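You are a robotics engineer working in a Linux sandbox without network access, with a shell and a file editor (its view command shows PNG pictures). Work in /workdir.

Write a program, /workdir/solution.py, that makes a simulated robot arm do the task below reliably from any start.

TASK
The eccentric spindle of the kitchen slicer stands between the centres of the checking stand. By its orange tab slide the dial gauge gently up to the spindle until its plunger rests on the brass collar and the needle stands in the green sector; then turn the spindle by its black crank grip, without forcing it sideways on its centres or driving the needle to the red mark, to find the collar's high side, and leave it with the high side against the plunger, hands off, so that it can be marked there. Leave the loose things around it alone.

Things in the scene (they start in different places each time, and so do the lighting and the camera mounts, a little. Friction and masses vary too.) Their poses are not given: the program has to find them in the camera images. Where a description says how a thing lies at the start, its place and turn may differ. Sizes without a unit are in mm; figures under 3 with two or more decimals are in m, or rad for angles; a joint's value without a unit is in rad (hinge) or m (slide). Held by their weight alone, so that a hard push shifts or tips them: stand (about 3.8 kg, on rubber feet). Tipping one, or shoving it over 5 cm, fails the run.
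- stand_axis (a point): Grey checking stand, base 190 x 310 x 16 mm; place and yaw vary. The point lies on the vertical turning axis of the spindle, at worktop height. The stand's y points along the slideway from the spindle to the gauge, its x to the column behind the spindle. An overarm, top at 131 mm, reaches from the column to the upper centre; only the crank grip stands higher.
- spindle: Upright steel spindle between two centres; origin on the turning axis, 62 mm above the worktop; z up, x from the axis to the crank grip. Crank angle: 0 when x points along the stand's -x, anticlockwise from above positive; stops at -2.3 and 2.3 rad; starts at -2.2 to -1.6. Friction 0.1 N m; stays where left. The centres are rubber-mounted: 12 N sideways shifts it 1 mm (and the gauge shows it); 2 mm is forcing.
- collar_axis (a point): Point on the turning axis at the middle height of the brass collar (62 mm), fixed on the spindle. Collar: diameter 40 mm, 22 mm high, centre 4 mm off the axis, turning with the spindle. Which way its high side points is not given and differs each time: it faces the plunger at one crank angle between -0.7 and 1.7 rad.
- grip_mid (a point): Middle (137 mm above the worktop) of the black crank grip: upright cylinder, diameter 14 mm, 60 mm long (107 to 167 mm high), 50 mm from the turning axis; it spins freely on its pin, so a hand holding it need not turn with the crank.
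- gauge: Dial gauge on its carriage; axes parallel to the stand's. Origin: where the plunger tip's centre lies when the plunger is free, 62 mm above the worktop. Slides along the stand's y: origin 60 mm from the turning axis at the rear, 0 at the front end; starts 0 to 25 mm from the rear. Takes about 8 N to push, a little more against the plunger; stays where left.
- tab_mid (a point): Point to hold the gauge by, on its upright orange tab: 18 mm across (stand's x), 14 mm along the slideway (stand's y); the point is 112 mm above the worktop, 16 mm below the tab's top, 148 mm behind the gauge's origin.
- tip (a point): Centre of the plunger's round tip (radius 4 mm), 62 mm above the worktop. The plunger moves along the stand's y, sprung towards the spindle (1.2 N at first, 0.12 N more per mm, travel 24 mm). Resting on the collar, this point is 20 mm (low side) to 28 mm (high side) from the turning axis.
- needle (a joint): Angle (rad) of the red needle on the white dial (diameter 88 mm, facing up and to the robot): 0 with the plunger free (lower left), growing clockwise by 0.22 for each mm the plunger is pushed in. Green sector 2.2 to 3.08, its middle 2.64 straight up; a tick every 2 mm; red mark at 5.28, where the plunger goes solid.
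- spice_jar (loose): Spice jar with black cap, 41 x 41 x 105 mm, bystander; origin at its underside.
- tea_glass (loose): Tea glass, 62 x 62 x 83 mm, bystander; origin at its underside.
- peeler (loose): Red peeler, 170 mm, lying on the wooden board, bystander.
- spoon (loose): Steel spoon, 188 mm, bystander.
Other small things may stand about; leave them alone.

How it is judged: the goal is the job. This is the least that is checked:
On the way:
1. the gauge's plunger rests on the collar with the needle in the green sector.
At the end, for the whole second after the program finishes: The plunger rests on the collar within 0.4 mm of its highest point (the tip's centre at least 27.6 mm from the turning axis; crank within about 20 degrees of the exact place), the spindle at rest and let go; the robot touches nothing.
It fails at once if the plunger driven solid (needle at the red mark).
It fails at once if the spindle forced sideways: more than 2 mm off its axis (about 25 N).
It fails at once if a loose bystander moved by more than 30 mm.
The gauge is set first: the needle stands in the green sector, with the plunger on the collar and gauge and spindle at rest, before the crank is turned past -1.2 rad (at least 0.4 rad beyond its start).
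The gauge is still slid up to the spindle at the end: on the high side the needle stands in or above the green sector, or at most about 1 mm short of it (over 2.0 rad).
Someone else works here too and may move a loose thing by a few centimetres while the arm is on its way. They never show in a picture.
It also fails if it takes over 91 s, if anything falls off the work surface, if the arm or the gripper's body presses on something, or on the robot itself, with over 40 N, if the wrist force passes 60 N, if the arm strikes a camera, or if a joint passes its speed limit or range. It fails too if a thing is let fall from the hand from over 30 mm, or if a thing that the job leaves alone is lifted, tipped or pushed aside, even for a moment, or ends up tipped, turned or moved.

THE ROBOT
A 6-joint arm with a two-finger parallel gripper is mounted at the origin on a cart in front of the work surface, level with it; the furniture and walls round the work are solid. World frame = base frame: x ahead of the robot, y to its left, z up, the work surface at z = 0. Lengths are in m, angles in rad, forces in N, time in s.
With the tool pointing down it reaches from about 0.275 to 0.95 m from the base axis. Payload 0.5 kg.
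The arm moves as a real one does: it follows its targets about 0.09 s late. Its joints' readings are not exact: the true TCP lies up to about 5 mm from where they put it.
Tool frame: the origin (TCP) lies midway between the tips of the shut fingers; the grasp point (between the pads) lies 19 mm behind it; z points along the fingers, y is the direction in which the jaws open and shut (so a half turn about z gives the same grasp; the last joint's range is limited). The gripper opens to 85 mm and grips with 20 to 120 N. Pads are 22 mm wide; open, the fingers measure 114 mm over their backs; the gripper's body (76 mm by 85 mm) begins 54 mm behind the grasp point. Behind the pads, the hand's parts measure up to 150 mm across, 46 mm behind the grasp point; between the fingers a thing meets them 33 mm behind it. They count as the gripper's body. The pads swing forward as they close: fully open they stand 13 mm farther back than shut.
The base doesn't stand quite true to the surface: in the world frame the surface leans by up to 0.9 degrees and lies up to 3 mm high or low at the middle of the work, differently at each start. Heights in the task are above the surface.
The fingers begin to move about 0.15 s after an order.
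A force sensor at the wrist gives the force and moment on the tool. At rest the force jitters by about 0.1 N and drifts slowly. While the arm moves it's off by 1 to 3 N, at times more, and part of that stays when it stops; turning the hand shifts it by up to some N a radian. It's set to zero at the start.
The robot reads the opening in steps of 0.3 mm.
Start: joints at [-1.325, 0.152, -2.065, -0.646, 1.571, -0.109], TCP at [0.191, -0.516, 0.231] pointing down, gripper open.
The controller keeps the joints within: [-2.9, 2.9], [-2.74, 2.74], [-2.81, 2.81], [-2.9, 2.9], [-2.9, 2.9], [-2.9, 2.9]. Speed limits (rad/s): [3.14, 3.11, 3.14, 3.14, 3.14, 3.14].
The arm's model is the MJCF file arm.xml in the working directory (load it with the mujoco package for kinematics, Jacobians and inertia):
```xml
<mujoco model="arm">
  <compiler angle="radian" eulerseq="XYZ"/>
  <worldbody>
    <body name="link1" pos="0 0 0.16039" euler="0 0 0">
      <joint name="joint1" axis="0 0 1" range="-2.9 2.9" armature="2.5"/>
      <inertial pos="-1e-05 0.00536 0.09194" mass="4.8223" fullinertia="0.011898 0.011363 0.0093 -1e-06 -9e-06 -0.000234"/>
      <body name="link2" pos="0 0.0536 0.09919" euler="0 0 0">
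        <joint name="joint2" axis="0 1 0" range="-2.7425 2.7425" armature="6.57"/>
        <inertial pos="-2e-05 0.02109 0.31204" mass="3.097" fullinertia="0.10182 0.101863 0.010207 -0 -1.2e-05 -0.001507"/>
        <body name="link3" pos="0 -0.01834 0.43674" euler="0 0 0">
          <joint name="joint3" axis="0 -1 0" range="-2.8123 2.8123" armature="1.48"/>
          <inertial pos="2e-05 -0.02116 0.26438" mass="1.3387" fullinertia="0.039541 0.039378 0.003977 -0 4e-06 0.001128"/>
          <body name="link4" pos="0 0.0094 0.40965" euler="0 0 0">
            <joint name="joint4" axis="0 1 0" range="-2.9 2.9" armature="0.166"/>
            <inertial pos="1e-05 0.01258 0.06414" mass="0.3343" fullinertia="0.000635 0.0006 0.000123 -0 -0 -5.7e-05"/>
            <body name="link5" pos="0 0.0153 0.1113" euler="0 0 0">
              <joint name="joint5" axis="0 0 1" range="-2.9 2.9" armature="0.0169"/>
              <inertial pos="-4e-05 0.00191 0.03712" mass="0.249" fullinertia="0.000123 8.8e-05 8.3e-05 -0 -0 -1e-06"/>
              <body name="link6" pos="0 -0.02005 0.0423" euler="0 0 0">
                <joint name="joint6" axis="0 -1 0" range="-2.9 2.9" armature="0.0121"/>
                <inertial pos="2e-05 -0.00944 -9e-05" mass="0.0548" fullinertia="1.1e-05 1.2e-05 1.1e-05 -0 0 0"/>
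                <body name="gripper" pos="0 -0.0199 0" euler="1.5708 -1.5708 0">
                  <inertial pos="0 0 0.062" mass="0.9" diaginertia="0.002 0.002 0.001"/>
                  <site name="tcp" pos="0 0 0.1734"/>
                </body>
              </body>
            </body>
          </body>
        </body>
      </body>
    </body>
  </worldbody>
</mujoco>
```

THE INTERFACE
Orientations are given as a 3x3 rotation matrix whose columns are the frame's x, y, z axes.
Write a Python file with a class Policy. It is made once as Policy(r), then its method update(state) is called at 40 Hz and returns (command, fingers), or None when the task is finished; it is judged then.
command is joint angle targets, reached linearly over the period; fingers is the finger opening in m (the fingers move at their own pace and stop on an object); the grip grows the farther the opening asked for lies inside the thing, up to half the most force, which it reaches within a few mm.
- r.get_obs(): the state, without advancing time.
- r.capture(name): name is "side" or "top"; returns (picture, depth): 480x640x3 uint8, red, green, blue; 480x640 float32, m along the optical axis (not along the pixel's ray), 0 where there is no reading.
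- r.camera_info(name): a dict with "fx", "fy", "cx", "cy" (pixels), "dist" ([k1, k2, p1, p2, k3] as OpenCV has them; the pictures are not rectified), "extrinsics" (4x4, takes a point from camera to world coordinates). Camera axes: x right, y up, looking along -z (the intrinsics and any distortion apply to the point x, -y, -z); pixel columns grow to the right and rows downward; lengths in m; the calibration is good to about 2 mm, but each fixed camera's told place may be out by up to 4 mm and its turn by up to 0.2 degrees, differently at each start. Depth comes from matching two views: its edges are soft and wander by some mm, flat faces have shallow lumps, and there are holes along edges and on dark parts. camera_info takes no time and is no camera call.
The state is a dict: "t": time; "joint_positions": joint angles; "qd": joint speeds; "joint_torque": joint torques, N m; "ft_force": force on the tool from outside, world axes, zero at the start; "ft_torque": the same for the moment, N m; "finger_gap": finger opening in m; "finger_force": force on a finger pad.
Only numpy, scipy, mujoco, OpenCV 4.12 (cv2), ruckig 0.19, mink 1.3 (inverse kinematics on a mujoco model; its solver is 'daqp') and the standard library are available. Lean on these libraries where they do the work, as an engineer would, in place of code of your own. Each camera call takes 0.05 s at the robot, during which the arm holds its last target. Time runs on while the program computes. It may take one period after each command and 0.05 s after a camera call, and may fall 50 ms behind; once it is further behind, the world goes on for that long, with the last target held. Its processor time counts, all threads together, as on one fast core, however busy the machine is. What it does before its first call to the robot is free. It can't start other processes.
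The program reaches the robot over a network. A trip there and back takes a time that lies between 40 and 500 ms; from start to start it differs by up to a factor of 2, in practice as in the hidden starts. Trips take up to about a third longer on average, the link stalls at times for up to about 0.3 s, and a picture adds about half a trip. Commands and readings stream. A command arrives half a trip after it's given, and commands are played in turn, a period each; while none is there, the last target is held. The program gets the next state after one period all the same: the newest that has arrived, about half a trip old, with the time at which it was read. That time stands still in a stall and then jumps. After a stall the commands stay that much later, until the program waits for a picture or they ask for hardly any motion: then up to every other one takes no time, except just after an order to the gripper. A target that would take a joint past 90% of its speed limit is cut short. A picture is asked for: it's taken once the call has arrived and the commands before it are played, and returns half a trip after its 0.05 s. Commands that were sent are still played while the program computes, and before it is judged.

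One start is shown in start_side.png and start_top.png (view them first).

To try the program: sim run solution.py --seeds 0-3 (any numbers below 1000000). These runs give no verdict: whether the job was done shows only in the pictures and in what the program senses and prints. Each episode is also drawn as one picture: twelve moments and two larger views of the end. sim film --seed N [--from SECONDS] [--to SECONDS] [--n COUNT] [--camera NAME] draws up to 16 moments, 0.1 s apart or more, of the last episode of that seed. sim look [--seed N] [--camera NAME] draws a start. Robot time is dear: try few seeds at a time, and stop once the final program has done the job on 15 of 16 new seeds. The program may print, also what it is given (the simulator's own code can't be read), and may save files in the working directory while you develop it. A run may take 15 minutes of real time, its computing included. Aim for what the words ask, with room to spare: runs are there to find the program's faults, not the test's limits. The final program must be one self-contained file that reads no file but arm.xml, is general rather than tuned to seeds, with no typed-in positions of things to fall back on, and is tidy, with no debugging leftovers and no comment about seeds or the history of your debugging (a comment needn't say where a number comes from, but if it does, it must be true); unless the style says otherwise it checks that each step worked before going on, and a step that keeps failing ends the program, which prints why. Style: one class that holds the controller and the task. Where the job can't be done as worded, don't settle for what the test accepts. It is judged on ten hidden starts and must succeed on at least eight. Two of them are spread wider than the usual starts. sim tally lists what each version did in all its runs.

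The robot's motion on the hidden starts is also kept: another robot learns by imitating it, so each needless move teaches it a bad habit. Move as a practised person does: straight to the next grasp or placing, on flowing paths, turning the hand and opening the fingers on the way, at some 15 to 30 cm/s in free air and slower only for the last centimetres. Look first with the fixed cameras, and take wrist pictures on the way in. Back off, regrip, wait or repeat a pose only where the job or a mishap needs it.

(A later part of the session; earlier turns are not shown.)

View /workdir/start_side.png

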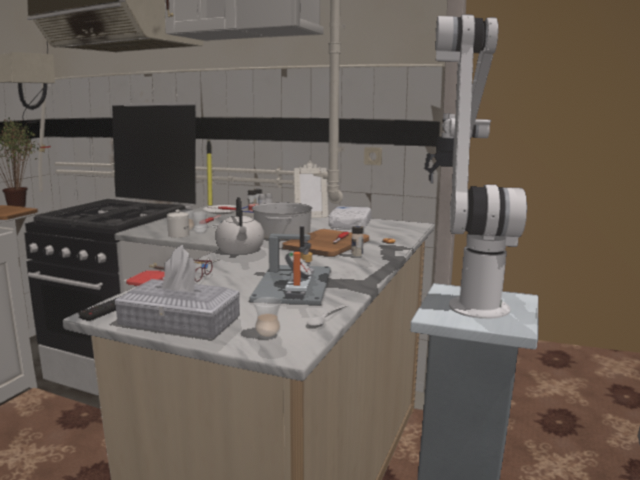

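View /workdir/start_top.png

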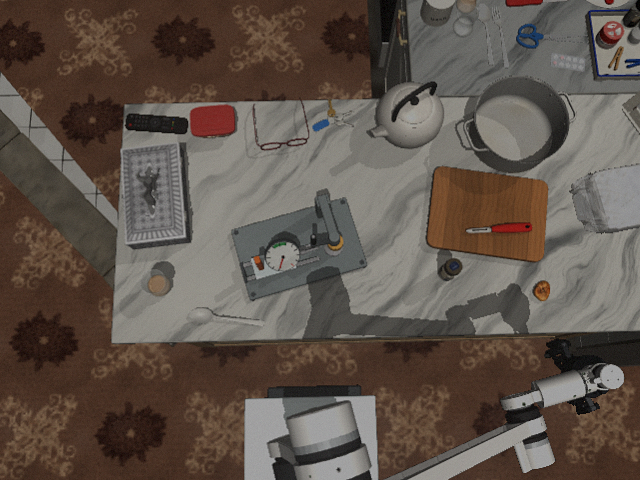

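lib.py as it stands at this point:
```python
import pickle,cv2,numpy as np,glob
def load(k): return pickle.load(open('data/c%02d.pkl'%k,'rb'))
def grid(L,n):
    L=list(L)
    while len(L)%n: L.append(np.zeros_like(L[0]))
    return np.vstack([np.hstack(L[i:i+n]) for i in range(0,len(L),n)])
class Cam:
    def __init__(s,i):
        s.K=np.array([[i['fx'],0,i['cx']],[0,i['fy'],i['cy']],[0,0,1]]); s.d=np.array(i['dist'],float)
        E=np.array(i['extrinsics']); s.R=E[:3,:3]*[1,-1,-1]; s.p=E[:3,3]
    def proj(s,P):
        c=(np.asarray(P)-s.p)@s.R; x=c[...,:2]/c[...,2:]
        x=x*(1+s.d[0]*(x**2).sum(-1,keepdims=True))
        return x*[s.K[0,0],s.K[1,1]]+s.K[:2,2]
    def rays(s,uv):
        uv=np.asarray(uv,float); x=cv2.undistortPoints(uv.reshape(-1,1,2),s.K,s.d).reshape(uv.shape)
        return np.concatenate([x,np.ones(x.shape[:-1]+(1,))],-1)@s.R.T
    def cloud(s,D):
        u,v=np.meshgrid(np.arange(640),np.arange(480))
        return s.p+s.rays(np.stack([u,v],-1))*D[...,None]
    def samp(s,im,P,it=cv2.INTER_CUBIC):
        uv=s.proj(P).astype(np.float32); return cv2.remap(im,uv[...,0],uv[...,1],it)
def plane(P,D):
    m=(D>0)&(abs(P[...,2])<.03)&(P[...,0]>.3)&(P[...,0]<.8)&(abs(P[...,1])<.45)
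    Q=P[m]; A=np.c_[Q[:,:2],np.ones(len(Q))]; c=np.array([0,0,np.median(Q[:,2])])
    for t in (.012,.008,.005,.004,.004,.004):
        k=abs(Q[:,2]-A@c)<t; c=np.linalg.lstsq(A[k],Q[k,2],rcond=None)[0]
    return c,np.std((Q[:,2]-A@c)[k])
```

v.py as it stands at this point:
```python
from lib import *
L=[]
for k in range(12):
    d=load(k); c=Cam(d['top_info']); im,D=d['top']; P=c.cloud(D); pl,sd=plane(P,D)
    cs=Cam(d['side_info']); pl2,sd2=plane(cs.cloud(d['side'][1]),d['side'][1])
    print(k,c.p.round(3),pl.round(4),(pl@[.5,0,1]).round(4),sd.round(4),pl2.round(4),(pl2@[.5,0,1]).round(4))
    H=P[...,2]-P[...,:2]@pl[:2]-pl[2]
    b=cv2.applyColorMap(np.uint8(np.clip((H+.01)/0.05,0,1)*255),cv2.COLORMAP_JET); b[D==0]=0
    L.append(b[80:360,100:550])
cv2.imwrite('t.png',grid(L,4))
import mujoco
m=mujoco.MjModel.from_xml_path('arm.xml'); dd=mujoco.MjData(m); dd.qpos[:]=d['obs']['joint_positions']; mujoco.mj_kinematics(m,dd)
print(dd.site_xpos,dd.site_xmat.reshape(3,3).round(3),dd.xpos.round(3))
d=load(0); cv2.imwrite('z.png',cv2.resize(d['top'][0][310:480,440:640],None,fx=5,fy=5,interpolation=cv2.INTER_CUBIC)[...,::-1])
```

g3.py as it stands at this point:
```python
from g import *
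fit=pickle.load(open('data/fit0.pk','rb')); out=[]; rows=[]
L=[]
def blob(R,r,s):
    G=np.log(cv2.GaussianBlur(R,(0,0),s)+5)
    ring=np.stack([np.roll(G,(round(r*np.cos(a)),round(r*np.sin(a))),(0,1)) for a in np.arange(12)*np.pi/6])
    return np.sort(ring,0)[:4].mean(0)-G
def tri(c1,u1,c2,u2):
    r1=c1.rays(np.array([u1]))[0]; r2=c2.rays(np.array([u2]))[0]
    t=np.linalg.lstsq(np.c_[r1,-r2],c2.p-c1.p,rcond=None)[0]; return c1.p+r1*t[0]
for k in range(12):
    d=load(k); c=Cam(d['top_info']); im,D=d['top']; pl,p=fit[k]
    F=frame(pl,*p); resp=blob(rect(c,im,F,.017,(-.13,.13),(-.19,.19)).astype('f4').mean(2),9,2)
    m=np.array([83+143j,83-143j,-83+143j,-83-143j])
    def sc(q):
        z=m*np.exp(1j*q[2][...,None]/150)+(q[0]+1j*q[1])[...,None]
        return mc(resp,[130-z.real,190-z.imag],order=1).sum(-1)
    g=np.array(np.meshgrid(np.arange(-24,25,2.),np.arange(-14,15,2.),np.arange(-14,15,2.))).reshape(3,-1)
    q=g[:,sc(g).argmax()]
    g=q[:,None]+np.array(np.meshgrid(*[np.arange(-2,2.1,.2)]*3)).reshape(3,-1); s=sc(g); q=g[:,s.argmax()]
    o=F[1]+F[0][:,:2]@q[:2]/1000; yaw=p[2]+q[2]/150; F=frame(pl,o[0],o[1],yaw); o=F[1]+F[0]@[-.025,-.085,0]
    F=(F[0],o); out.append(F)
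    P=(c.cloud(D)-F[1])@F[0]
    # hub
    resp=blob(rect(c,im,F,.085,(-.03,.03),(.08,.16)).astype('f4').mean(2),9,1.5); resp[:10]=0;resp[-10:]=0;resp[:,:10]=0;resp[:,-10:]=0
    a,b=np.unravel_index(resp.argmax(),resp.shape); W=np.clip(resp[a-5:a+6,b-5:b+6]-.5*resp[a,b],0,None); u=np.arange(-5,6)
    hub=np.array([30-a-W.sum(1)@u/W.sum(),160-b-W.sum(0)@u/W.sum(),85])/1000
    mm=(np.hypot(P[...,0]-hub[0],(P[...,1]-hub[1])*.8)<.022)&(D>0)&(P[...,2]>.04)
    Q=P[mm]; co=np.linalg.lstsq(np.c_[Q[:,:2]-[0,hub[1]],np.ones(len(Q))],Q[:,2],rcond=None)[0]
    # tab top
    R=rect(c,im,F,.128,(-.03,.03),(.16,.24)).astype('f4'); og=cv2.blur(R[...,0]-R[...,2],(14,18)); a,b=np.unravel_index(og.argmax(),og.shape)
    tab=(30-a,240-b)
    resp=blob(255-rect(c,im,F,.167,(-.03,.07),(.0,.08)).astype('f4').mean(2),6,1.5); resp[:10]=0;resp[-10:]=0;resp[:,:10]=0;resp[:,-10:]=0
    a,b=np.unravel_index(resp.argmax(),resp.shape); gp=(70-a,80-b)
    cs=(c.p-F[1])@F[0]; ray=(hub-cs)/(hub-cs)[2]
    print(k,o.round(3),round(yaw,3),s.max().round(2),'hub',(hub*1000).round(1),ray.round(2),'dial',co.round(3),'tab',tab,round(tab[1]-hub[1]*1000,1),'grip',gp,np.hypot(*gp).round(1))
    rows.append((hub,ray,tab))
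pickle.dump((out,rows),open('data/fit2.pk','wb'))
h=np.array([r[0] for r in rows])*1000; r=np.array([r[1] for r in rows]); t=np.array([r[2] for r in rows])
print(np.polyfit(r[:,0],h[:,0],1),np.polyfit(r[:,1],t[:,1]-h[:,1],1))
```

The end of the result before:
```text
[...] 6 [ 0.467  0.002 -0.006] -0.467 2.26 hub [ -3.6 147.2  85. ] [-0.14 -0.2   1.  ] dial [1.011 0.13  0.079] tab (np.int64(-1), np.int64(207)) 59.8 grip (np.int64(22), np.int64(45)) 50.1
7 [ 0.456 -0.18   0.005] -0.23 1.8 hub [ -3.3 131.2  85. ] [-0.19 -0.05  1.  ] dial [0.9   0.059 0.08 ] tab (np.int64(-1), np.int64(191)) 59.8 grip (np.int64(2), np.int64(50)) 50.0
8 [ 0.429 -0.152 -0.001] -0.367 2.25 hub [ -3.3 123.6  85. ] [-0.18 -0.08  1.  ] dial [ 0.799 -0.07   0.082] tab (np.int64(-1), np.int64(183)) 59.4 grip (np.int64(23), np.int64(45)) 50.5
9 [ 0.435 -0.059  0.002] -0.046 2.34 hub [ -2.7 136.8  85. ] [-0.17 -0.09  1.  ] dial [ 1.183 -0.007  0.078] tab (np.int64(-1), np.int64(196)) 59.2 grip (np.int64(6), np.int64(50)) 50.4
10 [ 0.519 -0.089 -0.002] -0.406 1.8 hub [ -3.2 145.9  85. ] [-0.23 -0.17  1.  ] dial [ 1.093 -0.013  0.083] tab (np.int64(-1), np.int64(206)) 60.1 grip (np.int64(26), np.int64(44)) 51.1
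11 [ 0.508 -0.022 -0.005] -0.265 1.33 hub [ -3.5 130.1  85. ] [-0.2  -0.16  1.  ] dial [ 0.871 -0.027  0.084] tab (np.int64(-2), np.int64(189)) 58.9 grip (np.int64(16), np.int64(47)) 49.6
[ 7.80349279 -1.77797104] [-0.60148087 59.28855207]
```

```bash
cd /workdir; cat > occ.py <<'E'
import mujoco,numpy as np,pickle
from scipy.spatial.transform import Rotation as Rot
x=open('arm.xml').read()
x=x.replace('<site name="tcp" pos="0 0 0.1734"/>','''<site name="tcp" pos="0 0 0.1734"/>
<geom type="cylinder" size=".041" fromto="0 0 0 0 0 .095"/><geom type="box" size=".015 .063 .016" pos="0 0 .09"/><geom type="box" size=".02 .042 .02" pos="0 0 .12"/><geom type="box" size=".011 .022 .02" pos="0 0 .153"/>
<geom type="cylinder" size=".023" fromto="0 0 0 0 0 -.07"/>''')
x=x.replace('<body name="link5"','<geom type="cylinder" size=".027" fromto="0 .0153 .03 0 .0153 .15"/><geom type="cylinder" size=".03" fromto="0 .015 0 0 -.11 0"/><body name="link5"')
x=x.replace('<body name="link4"','<geom type="capsule" size=".028" fromto="0 -.03 0 0 -.03 .41"/><body name="link4"')
m=mujoco.MjModel.from_xml_string(x); d=mujoco.MjData(m)
def ik(p,R,q):
    q=q.copy(); J=np.zeros((6,6))
    for i in range(60):
        d.qpos[:]=q; mujoco.mj_kinematics(m,d); mujoco.mj_comPos(m,d)
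        e=np.r_[p-d.site_xpos[0],Rot.from_matrix(R@d.site_xmat[0].reshape(3,3).T).as_rotvec()]
        if abs(e).max()<1e-5: break
        mujoco.mj_jacSite(m,d,J[:3],J[3:],0); dq=np.linalg.solve(J.T@J+1e-5*np.eye(6),J.T@e); q+=dq/max(1,abs(dq).max()/.4)
    return q
Fs,_=pickle.load(open('data/fit2.pk','rb'))
cam=np.array([.21,-.05,1.5])
def vis(F,th,tilt,off,n):
    R,o=F; rad=np.array([-np.cos(th),-np.sin(th),0]); a=th+off; r2=np.array([-np.cos(a),-np.sin(a),0]); y=np.cross([0,0,1],r2)
    z=-(np.cos(tilt)*np.array([0,0,1])+np.sin(tilt)*r2); p=rad*.05+[0,0,.157]+z*.015
    ik(o+R@p,R@np.c_[np.cross(y,z),y,z],np.array([0,.1,-2.1,-.65,1.57,0.]))
    up=np.array([.707,0,.707]); v=[]
    for r in np.arange(.010,.0351,.005):
        P=o+R@(np.array([-.002,.1,.082])+r*(np.cos(n-2.64)*up+np.sin(n-2.64)*np.array([0,-1,0])))
        u=cam-P;u/=np.linalg.norm(u); v.append(mujoco.mj_ray(m,d,P,u,None,1,-1,np.zeros(1,'i4'))<0)
    return np.mean(v)
if __name__=='__main__':
  for off in(-.4,0,.4):
    print('off',off,'  th:',np.arange(-.9,1.8,.3).round(1))
    for tilt in(-35,-25,-15,0,15,25,35):
        s=''
        for th in np.arange(-.9,1.8,.3):
            mx=2.64+.88*(1-np.cos(min(np.pi,th+2.1)))
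            v=[vis(F,th,np.radians(tilt),off,n) for F in Fs for n in(2.5,(2.5+mx)/2,mx)]
            s+=' %.2f/%.2f'%(np.mean(v),np.min(v))
        print('%4d'%tilt,s)
E
python occ.py
```

```text
off -0.4   th: [-0.9 -0.6 -0.3 -0.   0.3  0.6  0.9  1.2  1.5  1.8]
 -35  1.00/1.00 1.00/1.00 1.00/1.00 1.00/1.00 1.00/1.00 1.00/0.83 0.97/0.33 0.71/0.00 0.23/0.00 0.04/0.00
 -25  1.00/1.00 1.00/1.00 1.00/1.00 0.99/0.67 1.00/0.83 1.00/1.00 0.99/0.67 0.90/0.00 0.78/0.00 0.62/0.00
 -15  1.00/1.00 1.00/1.00 0.99/0.67 0.96/0.50 1.00/0.83 1.00/1.00 1.00/1.00 1.00/0.83 0.99/0.67 0.98/0.50
   0  0.52/0.00 0.75/0.00 0.82/0.00 0.94/0.50 1.00/0.83 1.00/1.00 1.00/1.00 1.00/1.00 1.00/1.00 1.00/1.00
  15  0.00/0.00 0.19/0.00 0.69/0.00 1.00/0.83 1.00/1.00 1.00/1.00 1.00/1.00 1.00/1.00 1.00/1.00 1.00/1.00
  25  0.00/0.00 0.10/0.00 0.79/0.00 1.00/1.00 1.00/1.00 1.00/1.00 1.00/1.00 1.00/1.00 1.00/1.00 1.00/1.00
  35  0.00/0.00 0.18/0.00 0.93/0.33 1.00/1.00 1.00/1.00 1.00/1.00 1.00/1.00 1.00/1.00 1.00/1.00 1.00/1.00
off 0   th: [-0.9 -0.6 -0.3 -0.   0.3  0.6  0.9  1.2  1.5  1.8]
 -35  1.00/1.00 1.00/1.00 0.94/0.33 0.91/0.33 0.90/0.33 0.64/0.00 0.24/0.00 0.07/0.00 0.02/0.00 0.08/0.00
 -25  1.00/1.00 0.98/0.67 0.82/0.00 0.88/0.17 0.89/0.17 0.85/0.00 0.75/0.00 0.67/0.00 0.67/0.00 0.70/0.17
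 -15  0.95/0.33 0.84/0.17 0.75/0.00 0.90/0.17 0.98/0.67 1.00/1.00 1.00/1.00 1.00/1.00 1.00/1.00 1.00/1.00
   0  0.52/0.00 0.44/0.00 0.76/0.00 0.99/0.83 1.00/1.00 1.00/1.00 1.00/1.00 1.00/1.00 1.00/1.00 1.00/1.00
  15  0.03/0.00 0.43/0.00 1.00/1.00 1.00/1.00 1.00/1.00 1.00/1.00 1.00/1.00 1.00/1.00 1.00/1.00 1.00/1.00
  25  0.02/0.00 0.72/0.17 1.00/1.00 1.00/1.00 1.00/1.00 1.00/1.00 1.00/1.00 1.00/1.00 1.00/1.00 1.00/1.00
  35  0.13/0.00 0.94/0.50 1.00/1.00 1.00/1.00 1.00/1.00 1.00/1.00 1.00/1.00 1.00/1.00 1.00/1.00 1.00/1.00
off 0.4   th: [-0.9 -0.6 -0.3 -0.   0.3  0.6  0.9  1.2  1.5  1.8]
 -35  0.95/0.33 0.71/0.00 0.53/0.00 0.42/0.00 0.06/0.00 0.00/0.00 0.00/0.00 0.03/0.00 0.16/0.00 0.58/0.00
 -25  0.89/0.00 0.45/0.00 0.50/0.00 0.59/0.00 0.47/0.00 0.41/0.00 0.43/0.00 0.59/0.00 0.74/0.00 0.88/0.00
 -15  0.69/0.00 0.36/0.00 0.67/0.00 0.89/0.17 0.92/0.33 0.97/0.50 0.99/0.83 1.00/0.83 1.00/1.00 1.00/1.00
   0  0.19/0.00 0.44/0.00 0.93/0.17 0.99/0.83 1.00/1.00 1.00/1.00 1.00/1.00 1.00/1.00 1.00/1.00 1.00/1.00
  15  0.21/0.00 0.99/0.83 1.00/1.00 1.00/1.00 1.00/1.00 1.00/1.00 1.00/1.00 1.00/1.00 1.00/1.00 1.00/1.00
  25  0.58/0.17 1.00/1.00 1.00/1.00 1.00/1.00 1.00/1.00 1.00/1.00 1.00/1.00 1.00/1.00 1.00/1.00 1.00/1.00
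  35  0.90/0.50 1.00/1.00 1.00/1.00 1.00/1.00 1.00/1.00 1.00/1.00 1.00/1.00 1.00/1.00 1.00/1.00 1.00/1.00
```

```bash
cd /workdir; cat > v.py <<'E'
from lib import *
Fs,rows=pickle.load(open('data/fit2.pk','rb')); L=[]
U,V=np.meshgrid(np.arange(-55,55.1,.25)/1e3,np.arange(55,-55.1,-.25)/1e3)
for k in range(12):
    d=load(k); c=Cam(d['top_info']); R,o=Fs[k]; hub,ray,_=rows[k]
    h=hub+ray*(-.002)
    P=h+U[...,None]*[0,-1,0]+V[...,None]*np.array([.7071,0,.7071])
    L.append(c.samp(d['top'][0],P@R.T+o))
a=np.mean(L,0).astype('u1')
for r in(10,20,30,40,50): cv2.circle(a,(220,220),r*4,(0,200,255),1)
L[-1]=a
cv2.imwrite('t.png',cv2.convertScaleAbs(grid(L,4),alpha=1.3)[...,::-1])
E
python v.py
```

View /workdir/t.png

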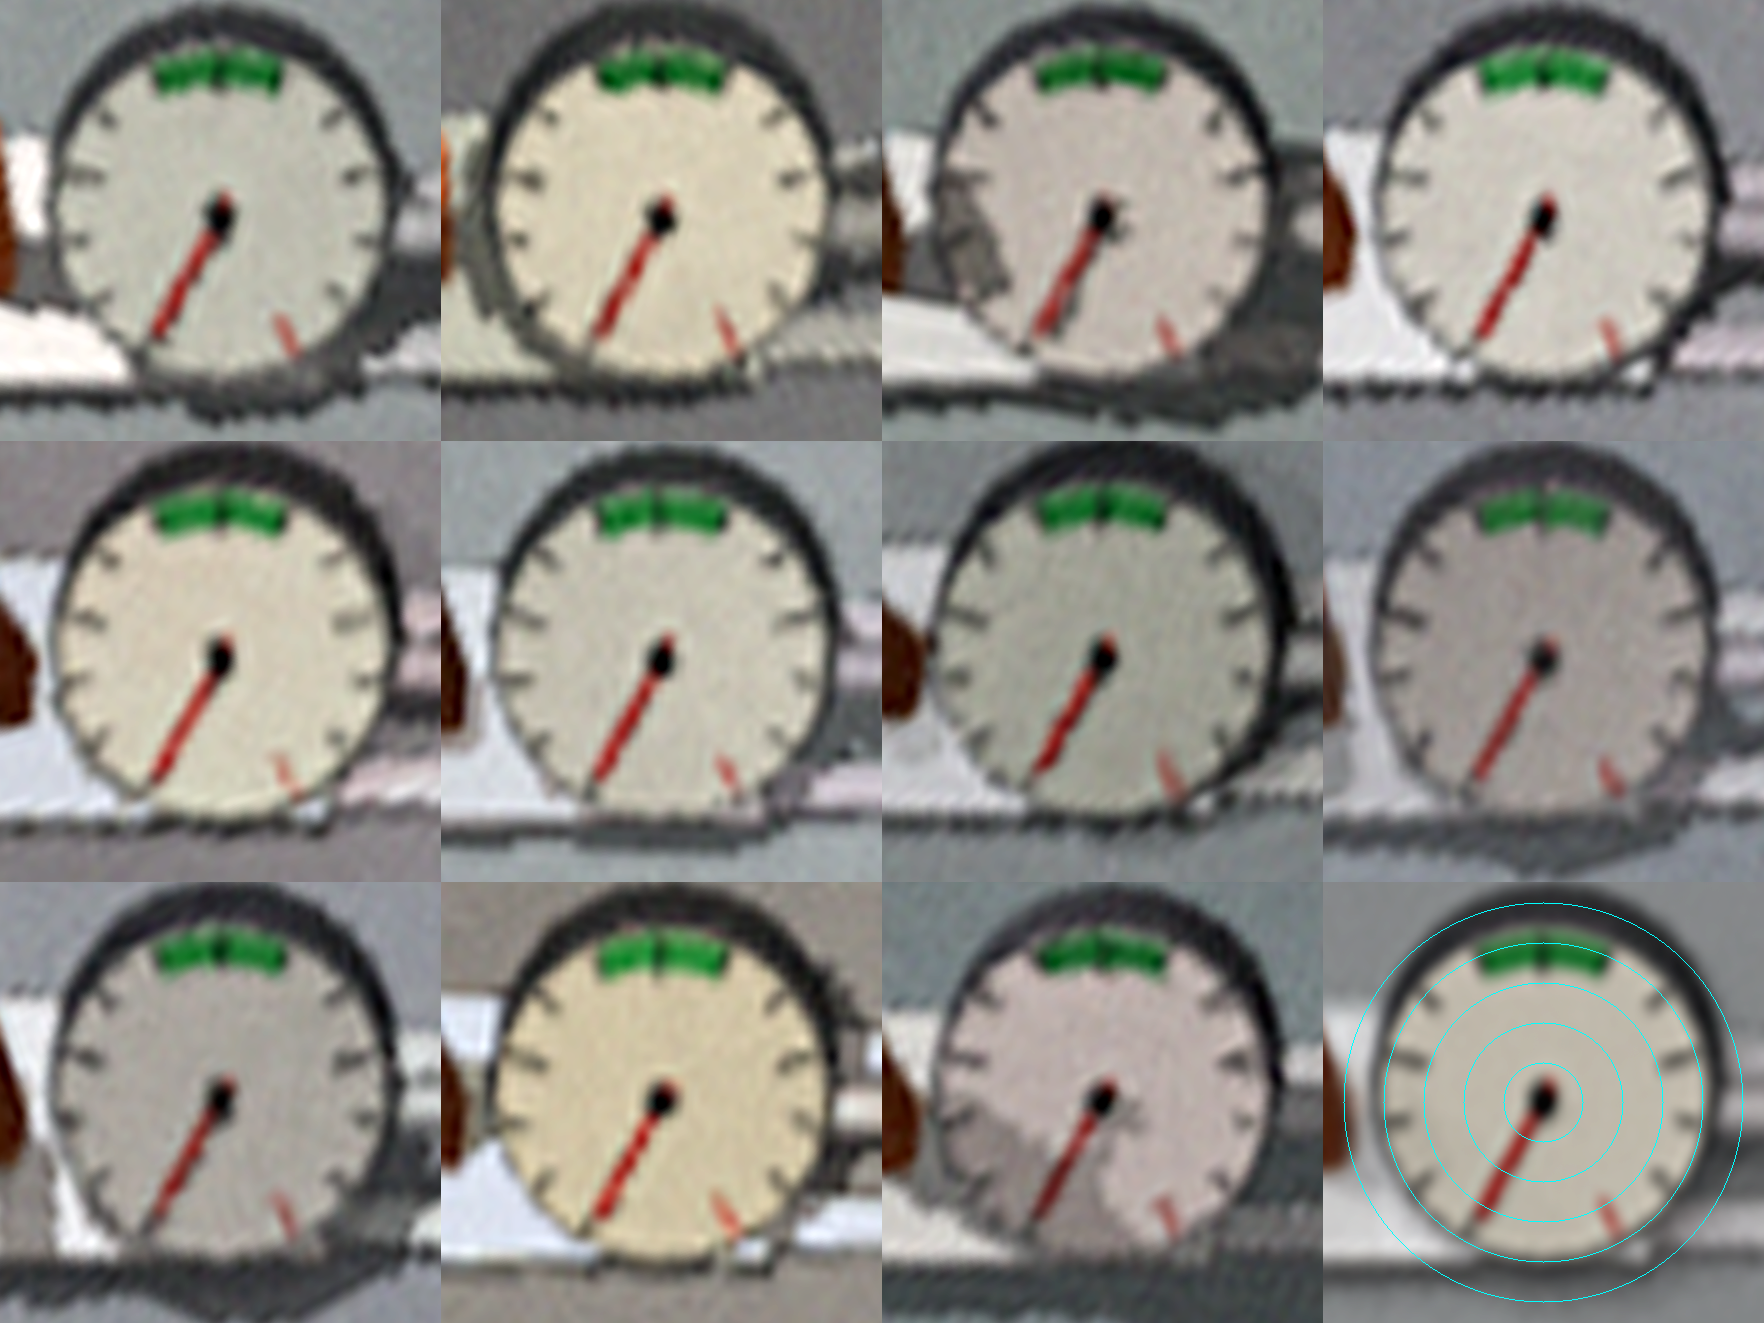

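```bash
cd /workdir; cat > v.py <<'E'
from occ import *
from lib import *
rg=np.random.default_rng(0)
FF=[(Rot.from_euler('z',rg.uniform(-.6,.55)).as_matrix(),np.array([rg.uniform(.41,.62),rg.uniform(-.2,.05),0])) for i in range(40)]
ths=np.arange(-.7,1.8,.3); print(ths.round(1))
for off in(-.45,-.6):
  for tilt in(-15,-20,-25):
    s=''
    for th in ths:
        mx=2.64+.88*(1-np.cos(min(np.pi,th+2.1)))
        v=[vis(F,th,np.radians(tilt),off,n) for F in FF for n in(2.5,(2.5+mx)/2,mx)]
        s+=' %.2f/%.2f'%(np.mean(v),np.min(v))
    print(off,tilt,s)
for k in range(12):
    D=load(k); c=Cam(D['top_info']); d.qpos[:]=D['obs']['joint_positions']; mujoco.mj_kinematics(m,d)
    P=c.cloud(D['top'][1])-d.site_xpos[0]; mm=(np.hypot(P[...,0],P[...,1])<.014)&(P[...,2]>.2)&(P[...,2]<.3)
    print(k,mm.sum(),np.median(P[mm][:,2]).round(4) if mm.any() else None)
E
python v.py; python -c "
import mink,ruckig,inspect; print(inspect.signature(mink.solve_ik)); print(inspect.signature(mink.FrameTask.__init__))"
```

```text
[-0.7 -0.4 -0.1  0.2  0.5  0.8  1.1  1.4  1.7]
-0.45 -15  0.98/0.00 0.98/0.33 0.96/0.33 0.96/0.17 0.98/0.50 1.00/0.83 0.99/0.83 0.98/0.50 0.96/0.33
-0.45 -20  0.99/0.67 0.99/0.67 0.99/0.50 0.97/0.33 0.98/0.50 0.98/0.50 0.96/0.17 0.91/0.00 0.82/0.00
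-0.45 -25  1.00/0.83 1.00/0.83 1.00/0.83 0.99/0.33 0.99/0.50 0.98/0.33 0.88/0.00 0.73/0.00 0.54/0.00
-0.6 -15  0.98/0.17 0.99/0.50 0.99/0.67 0.99/0.33 0.99/0.50 1.00/0.83 1.00/0.83 0.99/0.50 0.97/0.33
-0.6 -20  1.00/1.00 1.00/0.83 1.00/1.00 1.00/0.67 0.99/0.67 1.00/0.67 0.99/0.33 0.95/0.00 0.84/0.00
-0.6 -25  1.00/1.00 1.00/1.00 1.00/1.00 1.00/1.00 1.00/0.83 1.00/0.83 0.97/0.17 0.85/0.00 0.62/0.00
0 206 0.2518
1 162 0.251
2 212 0.2556
3 232 0.2612
4 198 0.2491
5 172 0.2529
6 222 0.2478
7 224 0.2581
8 206 0.2517
9 193 0.2527
10 197 0.2544
11 193 0.2479
(configuration: mink.configuration.Configuration, tasks: Sequence[mink.tasks.task.BaseTask], dt: float, solver: str, damping: float = 1e-12, safety_break: bool = False, limits: Optional[Sequence[mink.limits.limit.Limit]] = None, constraints: Optional[Sequence[mink.tasks.task.Task]] = None, **kwargs) -> numpy.ndarray
(self, frame_name: 'str | int', frame_type: 'str', position_cost: 'npt.ArrayLike', orientation_cost: 'npt.ArrayLike', gain: 'float' = 1.0, lm_damping: 'float' = 0.0)
```

```bash
cd /workdir; cat > solution.py <<'E'
"""Set the dial gauge against the spindle, then turn the collar's high side to the plunger.

The top camera finds the stand and reads the needle. The tab is gripped and slid until the
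needle is green. The crank grip is then carried round between almost shut fingers: it rolls
freely on the pad, so errors of place cannot load the centres. The high side follows from
fitting the eccentric's lift curve to the needle readings.

Unless said otherwise, points are in the stand's frame (origin on the turning axis at worktop
height), in m and rad.
"""
import os

import cv2
import mink
import mujoco
import numpy as np
import ruckig
from scipy.interpolate import BSpline
from scipy.ndimage import gaussian_filter1d, map_coordinates
from scipy.spatial.transform import Rotation

DT = 0.025
UP = np.array([0.0, 0.0, 1.0])

# Stand
BASE_MID = np.array([0.025, 0.085])
BASE_HALF = np.array([0.095, 0.155])
BASE_TOP = 0.016
SCREWS = BASE_MID + np.array([0.083, 0.143]) * [[1, 1], [1, -1], [-1, 1], [-1, -1]]

# Gauge; "slide" is the distance of its origin from the turning axis
TAB_BEHIND = 0.148
TAB_WIDTH = 0.018
HUB = np.array([-0.0029, 0.088, 0.083])             # from the foot of the gauge's origin
DIAL_UP = np.array([1.0, 0.0, 1.0]) / np.sqrt(2)
DIAL_RIGHT = np.array([0.0, -1.0, 0.0])
NEEDLE_UP = 2.64
NEEDLE_GAIN = 220.0                                 # rad per m of plunger travel
NEEDLE_AIM, NEEDLE_BAND = 2.60, 0.25                # well inside the green sector

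# Spindle
CRANK_RADIUS = 0.050
GRIP_WIDTH, GRIP_TOP = 0.014, 0.167
ECCENTRICITY = 0.004
TIP_CIRCLE = 0.024                                  # collar radius plus tip radius
HIGH_SIDES = np.arange(-0.85, 1.85, 0.005)          # crank angles tried in the fit
FIRST_LOOK = -0.55                                  # crank angle with the dial in view again

# Hand
CAP_BEHIND, CAP_RADIUS = 0.253, 0.021               # white cap on the wrist, from the TCP
TAB_HOLD, GRIP_HOLD = 0.100, 0.143                  # heights of the fingertips
ALONG_SLIDE = -np.pi / 2                            # heading with the jaws across the slideway
TAB_OPEN, GRIP_OPEN = 0.050, 0.040
GRIP_PLAY = 0.002


class Policy:
    def __init__(self, r):
        self.r = r
        here = os.path.dirname(os.path.abspath(__file__)) if "__file__" in globals() else "."
        path = os.path.join(here, "arm.xml")
        self.model = mujoco.MjModel.from_xml_path(path if os.path.exists(path) else "arm.xml")
        self.arm = mink.Configuration(self.model)
        self.sensed = mink.Configuration(self.model)
        self.reach = mink.FrameTask("tcp", "site", position_cost=1.0, orientation_cost=0.3)
        self.limits = [mink.ConfigurationLimit(self.model)]
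        self.shift = np.zeros(3)    # where the joints put a point, less where the camera does
        self.readings = []          # (crank angle, plunger travel) since the gauge was set
        self.steps = self.task()

    def update(self, state):
        self.state = state
        try:
            return next(self.steps, None)
        except RuntimeError as failure:
            print("Stopped:", failure)
            return None

    # ------------------------------------------------------------------ the task

    def task(self):
        self.arm.update(self.state["joint_positions"])
        self.fingers = self.state["finger_gap"]
        self.survey()
        yield from self.take_tab()
        yield from self.set_gauge()
        yield from self.take_crank()
        for _ in range(3):
            yield from self.turn_to_high_side()
            yield from self.leave_crank()
            if self.on_high_side():
                return
            yield from self.return_to_crank()
        yield from self.leave_crank()
        raise RuntimeError("the high side does not stay at the plunger")

    def survey(self):
        """Find the worktop, the stand, the gauge's place on it and the crank angle."""
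        self.set_up_camera()
        for _ in range(3):
            self.look()
            if self.find_stand() and self.find_gauge(0.028, 0.067) and self.find_crank():
                return
        raise RuntimeError("the stand, its gauge or its crank was not found")

    def take_tab(self):
        """Bring the open fingers down round the tab, centre them by the camera and grip."""
        start, turn = self.tcp(self.arm)
        hold = self.tab_point()
        over = hold + UP * 0.125
        start = (start - self.origin) @ self.axes
        self.fingers = TAB_OPEN
        path = self.curve([start, (start + over) / 2, over, hold + UP * 0.06, hold])
        self.flip = self.choose_flip()
        swing = Rotation.from_matrix(self.hand_axes(ALONG_SLIDE, 0.0) @ turn.T).as_rotvec()
        length = np.linalg.norm(over - start) + 0.11

        def pose(s):
            done = self.ease(s / 0.85)
            return self.to_arm(path(s)), Rotation.from_rotvec(swing * done).as_matrix() @ turn

        yield from self.follow(pose, length, 0.30, 0.45, 20.0)
        yield from self.wait(0.1)
        self.shift = self.measure_shift()
        centred = self.tab_point()
        self.place = hold - self.shift @ self.axes
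        self.heading, self.lean = ALONG_SLIDE, 0.0
        self.fingers = TAB_WIDTH + 0.014
        yield from self.move([centred], 0.05, 0.4, 20.0)
        yield from self.set_fingers(TAB_WIDTH - 0.002, TAB_WIDTH + 0.001)
        if self.state["finger_gap"] < TAB_WIDTH - 0.0015:
            raise RuntimeError("the tab is not between the fingers")

    def set_gauge(self):
        """Slide the gauge up to the collar until the needle stands in the green sector."""
        # The first push is short of the green sector unless the collar is near its high side.
        goal = TIP_CIRCLE - NEEDLE_AIM / NEEDLE_GAIN
        push = self.slide - goal
        for _ in range(5):
            yield from self.move([self.place - [0.0, push, 0.0]], 0.04, 0.08, 25.0)
            yield from self.wait(0.15)
            needle = self.read_gauge(self.slide - push)
            if abs(needle - NEEDLE_AIM) < NEEDLE_BAND:
                self.readings.append((self.crank, needle / NEEDLE_GAIN))
                return
            push = min((NEEDLE_AIM - needle) / NEEDLE_GAIN, 0.008, self.slide)
        raise RuntimeError("the needle does not come to the green sector")

    def take_crank(self):
        """Let go of the tab, pass over the dial and close the fingers loosely round the grip."""
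        yield from self.set_fingers(GRIP_OPEN, TAB_WIDTH + 0.006)
        hold, heading, lean = self.crank_pose(self.crank)
        clear = np.array([self.place[0], self.place[1], GRIP_HOLD + 0.005])
        lead_in = np.array([hold[0], hold[1] + 0.05, clear[2]])
        via = [(self.place + clear) / 2, clear, lead_in, hold]
        yield from self.move(via, 0.2, 0.4, 15.0, heading, lean)
        yield from self.enclose_grip()

    def turn_to_high_side(self):
        """Turn towards the estimated high side, reading the needle at each stop."""
        goal = FIRST_LOOK if len(self.readings) < 2 else self.fit_high_side()[0]
        for _ in range(6):
            yield from self.turn_crank(goal)
            yield from self.wait(0.15)
            self.readings.append((self.crank, self.read_gauge(self.slide) / NEEDLE_GAIN))
            goal, spread, _ = self.fit_high_side()
            if abs(goal - self.crank) < 0.10 and spread < 0.08:
                return
        raise RuntimeError("the needle does not show a clear high side")

    def leave_crank(self):
        yield from self.set_fingers(GRIP_OPEN, GRIP_WIDTH + 0.010)
        yield from self.move([self.place + UP * 0.06], 0.2, 0.5, 15.0)

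    def return_to_crank(self):
        yield from self.move([self.crank_pose(self.crank)[0]], 0.15, 0.3, 15.0)
        yield from self.enclose_grip()

    def enclose_grip(self):
        gap = GRIP_WIDTH + GRIP_PLAY
        yield from self.set_fingers(gap, gap + 0.002)

    def on_high_side(self):
        """With the hand off, check that the needle stands at the top of the lift curve."""
        travel = self.read_gauge(self.slide) / NEEDLE_GAIN
        self.readings.append((self.crank, travel))
        high, _, peak = self.fit_high_side()
        print(f"Needle at {travel * NEEDLE_GAIN:.2f} rad, crank at {self.crank:.2f} rad, "
              f"high side at {high:.2f} rad")
        return abs(high - self.crank) < 0.18 and peak - travel < 0.0003

    def fit_high_side(self):
        """Crank angle of the high side, its standard deviation, and the plunger's travel there."""
        angle, travel = np.array(self.readings).T
        off = angle - HIGH_SIDES[:, None]
        tip = ECCENTRICITY * np.cos(off) + np.sqrt(TIP_CIRCLE**2 - (ECCENTRICITY * np.sin(off))**2)
        # Each reading gives the gauge's slide, as the camera does; all of them must agree.
        slides = np.c_[tip - travel, np.full(len(tip), self.slide)]
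        noise = np.hypot(0.00012, 0.03 * ECCENTRICITY * np.sin(off))
        weight = np.c_[noise, np.full(len(tip), 0.0007)] ** -2
        slide = np.average(slides, axis=1, weights=weight)
        misfit = (weight * (slides - slide[:, None]) ** 2).sum(axis=1)
        best = misfit.argmin()
        if misfit[best] > 50:
            raise RuntimeError("the needle does not follow the crank")
        odds = np.exp((misfit[best] - misfit) / 2)
        spread = np.sqrt(np.average((HIGH_SIDES - HIGH_SIDES[best]) ** 2, weights=odds))
        return HIGH_SIDES[best], spread, TIP_CIRCLE + ECCENTRICITY - slide[best]

    # ------------------------------------------------------------------ poses of the hand

    def tab_point(self):
        return np.array([0.0, self.slide + TAB_BEHIND, TAB_HOLD])

    @staticmethod
    def outward(angle):
        """Direction from the turning axis to the grip at a crank angle."""
        return np.stack([-np.cos(angle), -np.sin(angle), np.zeros_like(angle)], axis=-1)

    def crank_pose(self, angle):
        """Fingertip place, heading and lean of the hand on the grip.

        The jaws stay roughly along the grip's path. They trail it a little, and the hand
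        leans in over the spindle, which keeps the dial in the camera's view.
        """
        heading = np.logaddexp(6 * ALONG_SLIDE, 6 * (angle - 0.55)) / 6
        lean = 0.38 - 0.24 * self.ease(angle / 1.4)
        tips = self.outward(heading) * np.tan(lean) * (GRIP_TOP - GRIP_HOLD) / 2
        return self.outward(angle) * CRANK_RADIUS + tips + UP * GRIP_HOLD, heading, lean

    def hand_axes(self, heading, lean):
        """Tool axes in the world: jaws level and square to the heading, leaning against it."""
        out = self.outward(heading)
        y = self.flip * np.cross(UP, out)
        z = np.sin(lean) * out - np.cos(lean) * UP
        return self.axes @ np.c_[np.cross(y, z), y, z]

    def choose_flip(self):
        """Of the two ways round to hold the hand, the one that leaves the last joint most room."""
        self.flip = 1
        q, (_, turn) = self.arm.q, self.tcp(self.arm)
        jaws = self.hand_axes(self.crank_pose(0.25)[1], 0.0)[:, 1]
        swing = np.arctan2(jaws[1], jaws[0]) - np.arctan2(turn[1, 1], turn[0, 1])
        last = q[5] - swing + np.arctan2(self.origin[1], self.origin[0]) - q[0]
        return 1 if np.cos(last) > 0 else -1

    def to_arm(self, point):
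        return self.origin + self.axes @ point + self.shift

    # ------------------------------------------------------------------ motion

    @staticmethod
    def ease(s):
        s = np.clip(s, 0.0, 1.0)
        return s * s * (3 - 2 * s)

    @staticmethod
    def curve(points):
        """Smooth path guided by the points, as a function of the share of its length."""
        degree = min(3, len(points) - 1)
        knots = np.r_[[0] * degree, np.linspace(0, 1, len(points) - degree + 1), [1] * degree]
        spline = BSpline(knots, np.array(points), degree)
        u = np.linspace(0, 1, 400)
        run = np.r_[0, np.linalg.norm(np.diff(spline(u), axis=0), axis=1).cumsum()]
        return lambda s: spline(np.interp(s * run[-1], run, u))

    @staticmethod
    def tcp(configuration):
        pose = configuration.get_transform_frame_to_world("tcp", "site")
        return pose.translation(), pose.rotation().as_matrix()

    def command(self):
        return self.arm.q, self.fingers

    def wait(self, seconds):
        for _ in range(round(seconds / DT)):
            yield self.command()

    def set_fingers(self, opening, passing):
        """Order an opening and wait until the gap has passed the given value."""
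        sign = np.sign(opening - self.fingers)
        self.fingers = opening
        for _ in range(round(3.0 / DT)):
            yield self.command()
            if sign * (self.state["finger_gap"] - passing) > 0:
                return
        raise RuntimeError("the fingers are blocked")

    def solve(self, position, axes):
        goal = mink.SE3.from_rotation_and_translation(mink.SO3.from_matrix(axes), position)
        self.reach.set_target(goal)
        for _ in range(2):
            rate = mink.solve_ik(self.arm, [self.reach], DT, "daqp", 1e-8, limits=self.limits)
            self.arm.integrate_inplace(rate, DT)
        if np.linalg.norm(self.tcp(self.arm)[0] - position) > 0.002:
            raise RuntimeError("the stand is out of the arm's reach")

    def follow(self, pose, length, speed, acceleration, max_force):
        """Run along pose(0..1) from rest to rest, giving up if the hand meets too much force."""
        length = max(length, 1e-4)
        job = ruckig.InputParameter(1)
        job.target_position = [length]
        job.max_velocity, job.max_acceleration = [speed], [acceleration]
        job.max_jerk = [6 * acceleration]
        profile = ruckig.Trajectory(1)
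        ruckig.Ruckig(1).calculate(job, profile)
        for t in np.linspace(0, profile.duration, int(profile.duration / DT) + 2)[1:]:
            force = np.linalg.norm(self.state["ft_force"])
            if force > max_force:
                raise RuntimeError(f"the hand meets {force:.0f} N")
            self.solve(*pose(profile.at_time(t)[0][0] / length))
            yield self.command()

    def move(self, via, speed, acceleration, max_force, heading=None, lean=None):
        """Move the fingertips along a curve to the last of the points, turning on the way."""
        points = [self.place, *via]
        path = self.curve(points)
        length = np.linalg.norm(np.diff(path(np.linspace(0, 1, 50)), axis=0), axis=1).sum()
        first = np.array([self.heading, self.lean])
        last = first if heading is None else np.array([heading, lean])

        def pose(s):
            self.place = path(s)
            self.heading, self.lean = first + (last - first) * self.ease((s - 0.15) / 0.85)
            return self.to_arm(self.place), self.hand_axes(self.heading, self.lean)

        yield from self.follow(pose, length, speed, acceleration, max_force)

    def turn_crank(self, goal):
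        """Carry the grip round to a crank angle; the hand goes on by the play in its fingers."""
        first = np.arctan2(*-(self.place - self.crank_pose(self.crank)[0]
                              + self.outward(self.crank) * CRANK_RADIUS)[1::-1])
        play = GRIP_PLAY / 2 / CRANK_RADIUS / np.cos(goal - self.crank_pose(goal)[1])
        last = goal + np.sign(goal - self.crank) * play

        def pose(s):
            self.place, self.heading, self.lean = self.crank_pose(first + s * (last - first))
            return self.to_arm(self.place), self.hand_axes(self.heading, self.lean)

        yield from self.follow(pose, abs(last - first), 1.4, 2.5, 12.0)
        self.crank = goal

    # ------------------------------------------------------------------ camera

    def set_up_camera(self):
        info = self.r.camera_info("top")
        self.matrix = np.array([[info["fx"], 0, info["cx"]], [0, info["fy"], info["cy"]], [0, 0, 1]])
        self.distortion = np.asarray(info["dist"], float)
        extrinsics = np.asarray(info["extrinsics"])
        self.camera_axes, self.camera_place = extrinsics[:3, :3] * [1, -1, -1], extrinsics[:3, 3]

    def look(self):
        picture, self.depth = self.r.capture("top")
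        self.picture = picture.astype(np.float32)
        self.grey = self.picture.mean(axis=2)
        self.state = self.r.get_obs()

    def pixels(self, world):
        local = (world - self.camera_place) @ self.camera_axes
        x, y = local[..., 0] / local[..., 2], local[..., 1] / local[..., 2]
        k1, k2, p1, p2, k3 = self.distortion
        r2 = x * x + y * y
        radial = 1 + r2 * (k1 + r2 * (k2 + r2 * k3))
        u = x * radial + 2 * p1 * x * y + p2 * (r2 + 2 * x * x)
        v = y * radial + 2 * p2 * x * y + p1 * (r2 + 2 * y * y)
        (fx, _, cx), (_, fy, cy) = self.matrix[:2]
        return (u * fx + cx).astype(np.float32), (v * fy + cy).astype(np.float32)

    def sample(self, image, world):
        """The image's values at a two-dimensional array of world points."""
        return cv2.remap(image, *self.pixels(world), cv2.INTER_CUBIC, borderMode=cv2.BORDER_REPLICATE)

    def seen_points(self, world):
        """The world points that the depth picture shows in line with the given ones."""
        depth = cv2.remap(self.depth, *self.pixels(world), cv2.INTER_NEAREST)
        rays = world - self.camera_place
        scale = np.where(depth > 0, depth, np.nan) / (rays @ self.camera_axes[:, 2])
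        return self.camera_place + rays * scale[..., None]

    def to_world(self, points):
        return self.origin + points @ self.axes.T

    @staticmethod
    def patch(middle, first, second, half_first, half_second, step):
        """Grid of points round a middle point, along two directions."""
        a, b = (np.arange(-round(h / step), round(h / step) + 1) * step
                for h in (half_first, half_second))
        return middle + a[:, None, None] * np.asarray(first) + b[None, :, None] * np.asarray(second)

    @staticmethod
    def dark_spots(image, radius, blur):
        """How much darker each pixel is than even the darker part of a ring round it."""
        level = np.log(np.maximum(cv2.GaussianBlur(image, (0, 0), blur), 0) + 5)
        padded = np.pad(level, radius, mode="edge")
        rows, columns = level.shape
        turns = np.arange(12) * np.pi / 6
        steps = np.rint(radius * (1 + np.c_[np.cos(turns), np.sin(turns)])).astype(int)
        ring = np.stack([padded[i:i + rows, j:j + columns] for i, j in steps], axis=-1)
        return np.sort(ring, axis=-1)[..., :4].mean(axis=-1) - level

    # ------------------------------------------------------------------ finding things

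    def place_stand(self, xy, yaw):
        normal = np.r_[-self.worktop[:2], 1.0]
        normal /= np.linalg.norm(normal)
        y = np.cross(normal, [np.cos(yaw), np.sin(yaw), 0.0])
        y /= np.linalg.norm(y)
        self.axes = np.c_[np.cross(y, normal), y, normal]
        self.origin = np.r_[xy, self.worktop @ np.r_[xy, 1.0]]

    def find_stand(self):
        """Fit the worktop, match the stand's relief to the depth, refine on its four screws."""
        cell = 0.006
        grid = self.patch([0.6, 0.0, BASE_TOP], [1, 0, 0], [0, 1, 0], 0.42, 0.66, cell)
        seen = self.seen_points(grid)
        flat = seen[np.abs(seen[..., 2]) < 0.03]
        flat = flat[np.linalg.norm(flat[:, :2], axis=1) < 0.85]
        if len(flat) < 1000:
            return False
        terms = np.c_[flat[:, :2], np.ones(len(flat))]
        self.worktop = np.array([0.0, 0.0, np.median(flat[:, 2])])
        for band in (0.012, 0.008, 0.005, 0.004, 0.004):
            near = np.abs(flat[:, 2] - terms @ self.worktop) < band
            self.worktop = np.linalg.lstsq(terms[near], flat[near, 2], rcond=None)[0]
        height = seen[..., 2] - seen[..., :2] @ self.worktop[:2] - self.worktop[2]
        raised = np.nan_to_num(np.clip(height / BASE_TOP, 0, 1), nan=0.5).astype(np.float32)
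        tall = np.nan_to_num(np.clip(height / 0.03 - 1, 0, 1), nan=0.5).astype(np.float32)

        window = self.patch(0.0, [1, 0], [0, 1], 0.21, 0.21, cell)
        best = -np.inf
        for yaw in np.radians(np.arange(-60, 61, 4)):
            local = window @ np.array([[np.cos(yaw), -np.sin(yaw)], [np.sin(yaw), np.cos(yaw)]])
            beyond = (np.abs(local) - BASE_HALF).max(axis=-1)
            x, y = np.moveaxis(local + BASE_MID, -1, 0)
            base, rim = beyond < 0, (beyond > 0) & (beyond < 0.025)
            parts = (np.hypot(x - 0.015, y - 0.14) < 0.03) | ((x > 0.02) & (x < 0.1) & (np.abs(y) < 0.012))
            score = sum(cv2.filter2D(image, -1, (yes / yes.sum() - no / no.sum()).astype(np.float32))
                        for image, yes, no in ((raised, base, rim), (0.5 * tall, parts, base & ~parts)))
            if score.max() > best:
                best = score.max()
                middle, rough_yaw = grid[np.unravel_index(score.argmax(), score.shape)], yaw
        self.place_stand(middle[:2], rough_yaw)

        top = self.patch([0, 0, BASE_TOP + 0.001], [1, 0, 0], [0, 1, 0], 0.125, 0.185, 0.001)
        spots = self.dark_spots(self.sample(self.grey, self.to_world(top)), 9, 2.0)
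        screws = (SCREWS - BASE_MID) @ [1000, 1000j]
        fit = np.zeros(3)   # mm along x, mm along y, mm of turn at the screws
        for offsets in (np.arange(-16, 17, 2.0), np.arange(-2, 2.1, 0.2)):
            tries = fit + np.stack(np.meshgrid(offsets, offsets, offsets), axis=-1).reshape(-1, 3)
            at = screws * np.exp(1j * tries[:, 2:] / abs(screws[0])) + tries[:, :1] + 1j * tries[:, 1:2]
            darkness = map_coordinates(spots, [at.real + 125, at.imag + 185], order=1)
            chosen = darkness.sum(axis=1).argmax()
            fit = tries[chosen]
        yaw = rough_yaw + fit[2] / abs(screws[0])
        self.place_stand(self.to_world(np.r_[fit[:2] / 1000, 0.0])[:2], yaw)
        self.place_stand(self.to_world(np.r_[-BASE_MID, 0.0])[:2], yaw)
        return best > 0.6 and np.sort(darkness[chosen])[1] > 0.12

    def find_gauge(self, nearest, farthest):
        """Find the dial's black hub along the slideway."""
        step = 0.0005
        middle = HUB + [0.0, (nearest + farthest) / 2, 0.0]
        grid = self.patch(middle, DIAL_UP, DIAL_RIGHT, 0.016, (farthest - nearest) / 2 + 0.012, step)
        red = self.sample(self.picture, self.to_world(grid))[..., 0]
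        spots = self.dark_spots(np.ascontiguousarray(red), 18, 2.0)
        inner = spots[24:-24, 24:-24]
        i, j = np.add(np.unravel_index(inner.argmax(), inner.shape), 24)
        if spots[i, j] < 0.6:
            return False
        near = np.s_[i - 10:i + 11, j - 10:j + 11]
        level = red[near] - red[near].min()
        weight = np.maximum(0.5 * np.percentile(level, 60) - level, 0)
        self.hub = (grid[near] * weight[..., None]).sum(axis=(0, 1)) / weight.sum()
        self.slide = self.hub[1] - HUB[1]
        return True

    def find_crank(self):
        """Find the angle at which the black grip, with its bright pin on top, fits the picture."""
        angles = np.arange(-2.35, -1.45, 0.005)
        foot = self.outward(angles)[:, None] * CRANK_RADIUS
        pin = self.sample(self.grey, self.to_world(foot + UP * GRIP_TOP))[:, 0]
        shaft = foot + UP * np.linspace(0.112, 0.132, 5)[:, None]
        shaft = self.sample(self.grey, self.to_world(shaft)).mean(axis=1)
        contrast = gaussian_filter1d(pin - 2 * shaft, 5)
        self.crank = angles[contrast.argmax()]
        return pin[contrast.argmax()] > 2 * shaft[contrast.argmax()]

    def measure_shift(self):
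        """Compare where the joints and the camera put the white cap on top of the wrist."""
        for _ in range(3):
            self.look()
            self.sensed.update(self.state["joint_positions"])
            position, axes = self.tcp(self.sensed)
            expected = cap = position - axes[:, 2] * CAP_BEHIND
            turns = np.arange(48) * np.pi / 24
            ring = np.c_[np.cos(turns), np.sin(turns), np.zeros(48)]
            for half, step in ((0.016, 0.001), (0.002, 0.0002)):
                tries = self.patch(cap, [1, 0, 0], [0, 1, 0], half, half, step).reshape(-1, 1, 3)
                inside, outside = (self.sample(self.grey, tries + ring * (CAP_RADIUS + d))
                                   for d in (-0.0015, 0.0015))
                edge = np.sqrt(np.maximum(inside - outside, 0) / np.maximum(inside, 20)).mean(axis=1)
                cap = tries[edge.argmax(), 0]
            face = self.seen_points(self.patch(cap, [1, 0, 0], [0, 1, 0], 0.009, 0.009, 0.0015))
            heights = face[..., 2][np.isfinite(face[..., 2])]
            if edge.max() > 0.3 and len(heights) > 30:
                ray = cap - self.camera_place
                shift = expected - cap - ray * (np.median(heights) - cap[2]) / ray[2]
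                if np.abs(shift).max() < 0.016:
                    return shift
        raise RuntimeError("the wrist is not seen where the joints put it")

    def read_gauge(self, slide):
        """Take a picture and return the needle's angle; the gauge is expected near this slide."""
        for _ in range(3):
            self.look()
            # Once the gauge is set, its hub is known and need not be in view.
            if self.readings or self.find_gauge(slide - 0.006, slide + 0.006):
                needle = self.find_needle()
                if needle is not None:
                    return needle
        raise RuntimeError("the needle cannot be read")

    def find_needle(self):
        angles = np.arange(-0.4, 5.7, 0.01)
        turn = angles[:, None, None] - NEEDLE_UP
        rays = np.cos(turn) * DIAL_UP + np.sin(turn) * DIAL_RIGHT
        radii = np.arange(0.010, 0.0285, 0.001)
        colour = self.sample(self.picture, self.to_world(self.hub + rays * radii[:, None]))
        redness = (colour[..., 0] - colour[..., 1]) / (colour[..., 0] + 25)
        redness -= np.median(redness)
        profile = gaussian_filter1d(np.average(redness, axis=1, weights=radii), 2)
        peak = profile.argmax()
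        if profile[peak] < 0.12:
            return None
        weight = np.maximum(profile - 0.3 * profile[peak], 0) * (np.abs(angles - angles[peak]) < 0.25)
        return np.average(angles, weights=weight)
E
cat > off.py <<'E'
from lib import *
import solution,time,sys
class R:
    def __init__(s,d): s.d=d
    def camera_info(s,n): return s.d[n+'_info']
    def capture(s,n): return s.d[n]
    def get_obs(s): return s.d['obs']
Fs,rows=pickle.load(open('data/fit2.pk','rb'))
for k in range(12):
    d=load(k); p=solution.Policy(R(d)); t=time.process_time(); p.survey(); t=time.process_time()-t
    n=p.find_needle(); h=p.hub.copy(); d['top']=d['top2']; p.look(); p.find_gauge(.028,.067); n2=p.find_needle()
    t2=time.process_time()
    try: s=p.measure_shift()
    except RuntimeError: s=np.zeros(3)
    print(k,round(t,3),((p.origin-Fs[k][1])*1e3).round(1),'hub',(h*1e3).round(1),(p.hub*1e3).round(1),'crank %.3f needle %.3f %.3f'%(p.crank,n,n2),(s*1e3).round(1),round(time.process_time()-t2,3))
E
python off.py
```

```text
0 0.453 [ 0.1 -0.3 -0. ] hub [ -2.8 133.2  83.1] [ -2.7 133.1  83.2] crank -1.730 needle 0.016 0.016 [0.8 2.1 1.9] 0.029
1 0.455 [-0.2 -0.1 -0.1] hub [ -2.7 126.7  83.2] [ -2.6 126.8  83.3] crank -2.030 needle 0.010 0.003 [ 5.  -3.5  0.2] 0.03
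2 0.457 [-1.7 -0.4  0.4] hub [ -2.1 143.5  83.8] [ -2.1 143.5  83.8] crank -1.865 needle 0.006 0.004 [ 0.2 -0.  -2.7] 0.029
3 0.447 [-0.  -0.3  0.3] hub [ -2.6 136.5  83.3] [ -2.6 136.6  83.3] crank -2.145 needle 0.002 0.001 [ 1.4  0.8 -8.8] 0.029
4 0.453 [0.1 0.4 0.1] hub [ -2.5 136.9  83.4] [ -2.4 136.8  83.5] crank -2.185 needle 0.002 -0.001 [3.8 0.4 2.3] 0.031
5 0.441 [0.2 0.2 0.1] hub [ -2.9 127.8  83. ] [ -3.  127.7  82.9] crank -1.850 needle 0.005 0.008 [ 7.8 -2.4 -0.4] 0.022
6 0.346 [ 0.5  0.2 -0.1] hub [ -3.  147.2  82.9] [ -3.  147.3  82.9] crank -2.020 needle 0.030 0.029 [0.7 3.6 5.3] 0.023
7 0.401 [ 0.1 -0.1 -0.1] hub [ -3.1 131.5  82.8] [ -3.1 131.2  82.8] crank -1.610 needle 0.031 0.043 [ 1.1  1.5 -4.8] 0.03
8 0.397 [-0.1  0.2 -0.6] hub [ -2.4 123.5  83.5] [ -2.5 123.6  83.4] crank -2.050 needle 0.019 0.021 [-1.6 -0.   1.2] 0.031
9 0.413 [ 0.2 -0.   0. ] hub [ -2.7 137.2  83.2] [ -2.7 137.2  83.2] crank -1.665 needle 0.004 0.006 [ 3.6  1.4 -2.1] 0.031
10 0.33 [-0.4 -0.   0.1] hub [ -2.6 146.4  83.3] [ -2.6 146.3  83.3] crank -2.110 needle 0.026 0.026 [ 7.   1.2 -1.3] 0.029
11 0.384 [-0.4 -0.1  0.1] hub [ -3.  130.6  82.9] [ -3.  130.6  82.9] crank -1.900 needle -0.003 -0.001 [2.9 1.5 4.7] 0.032
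```

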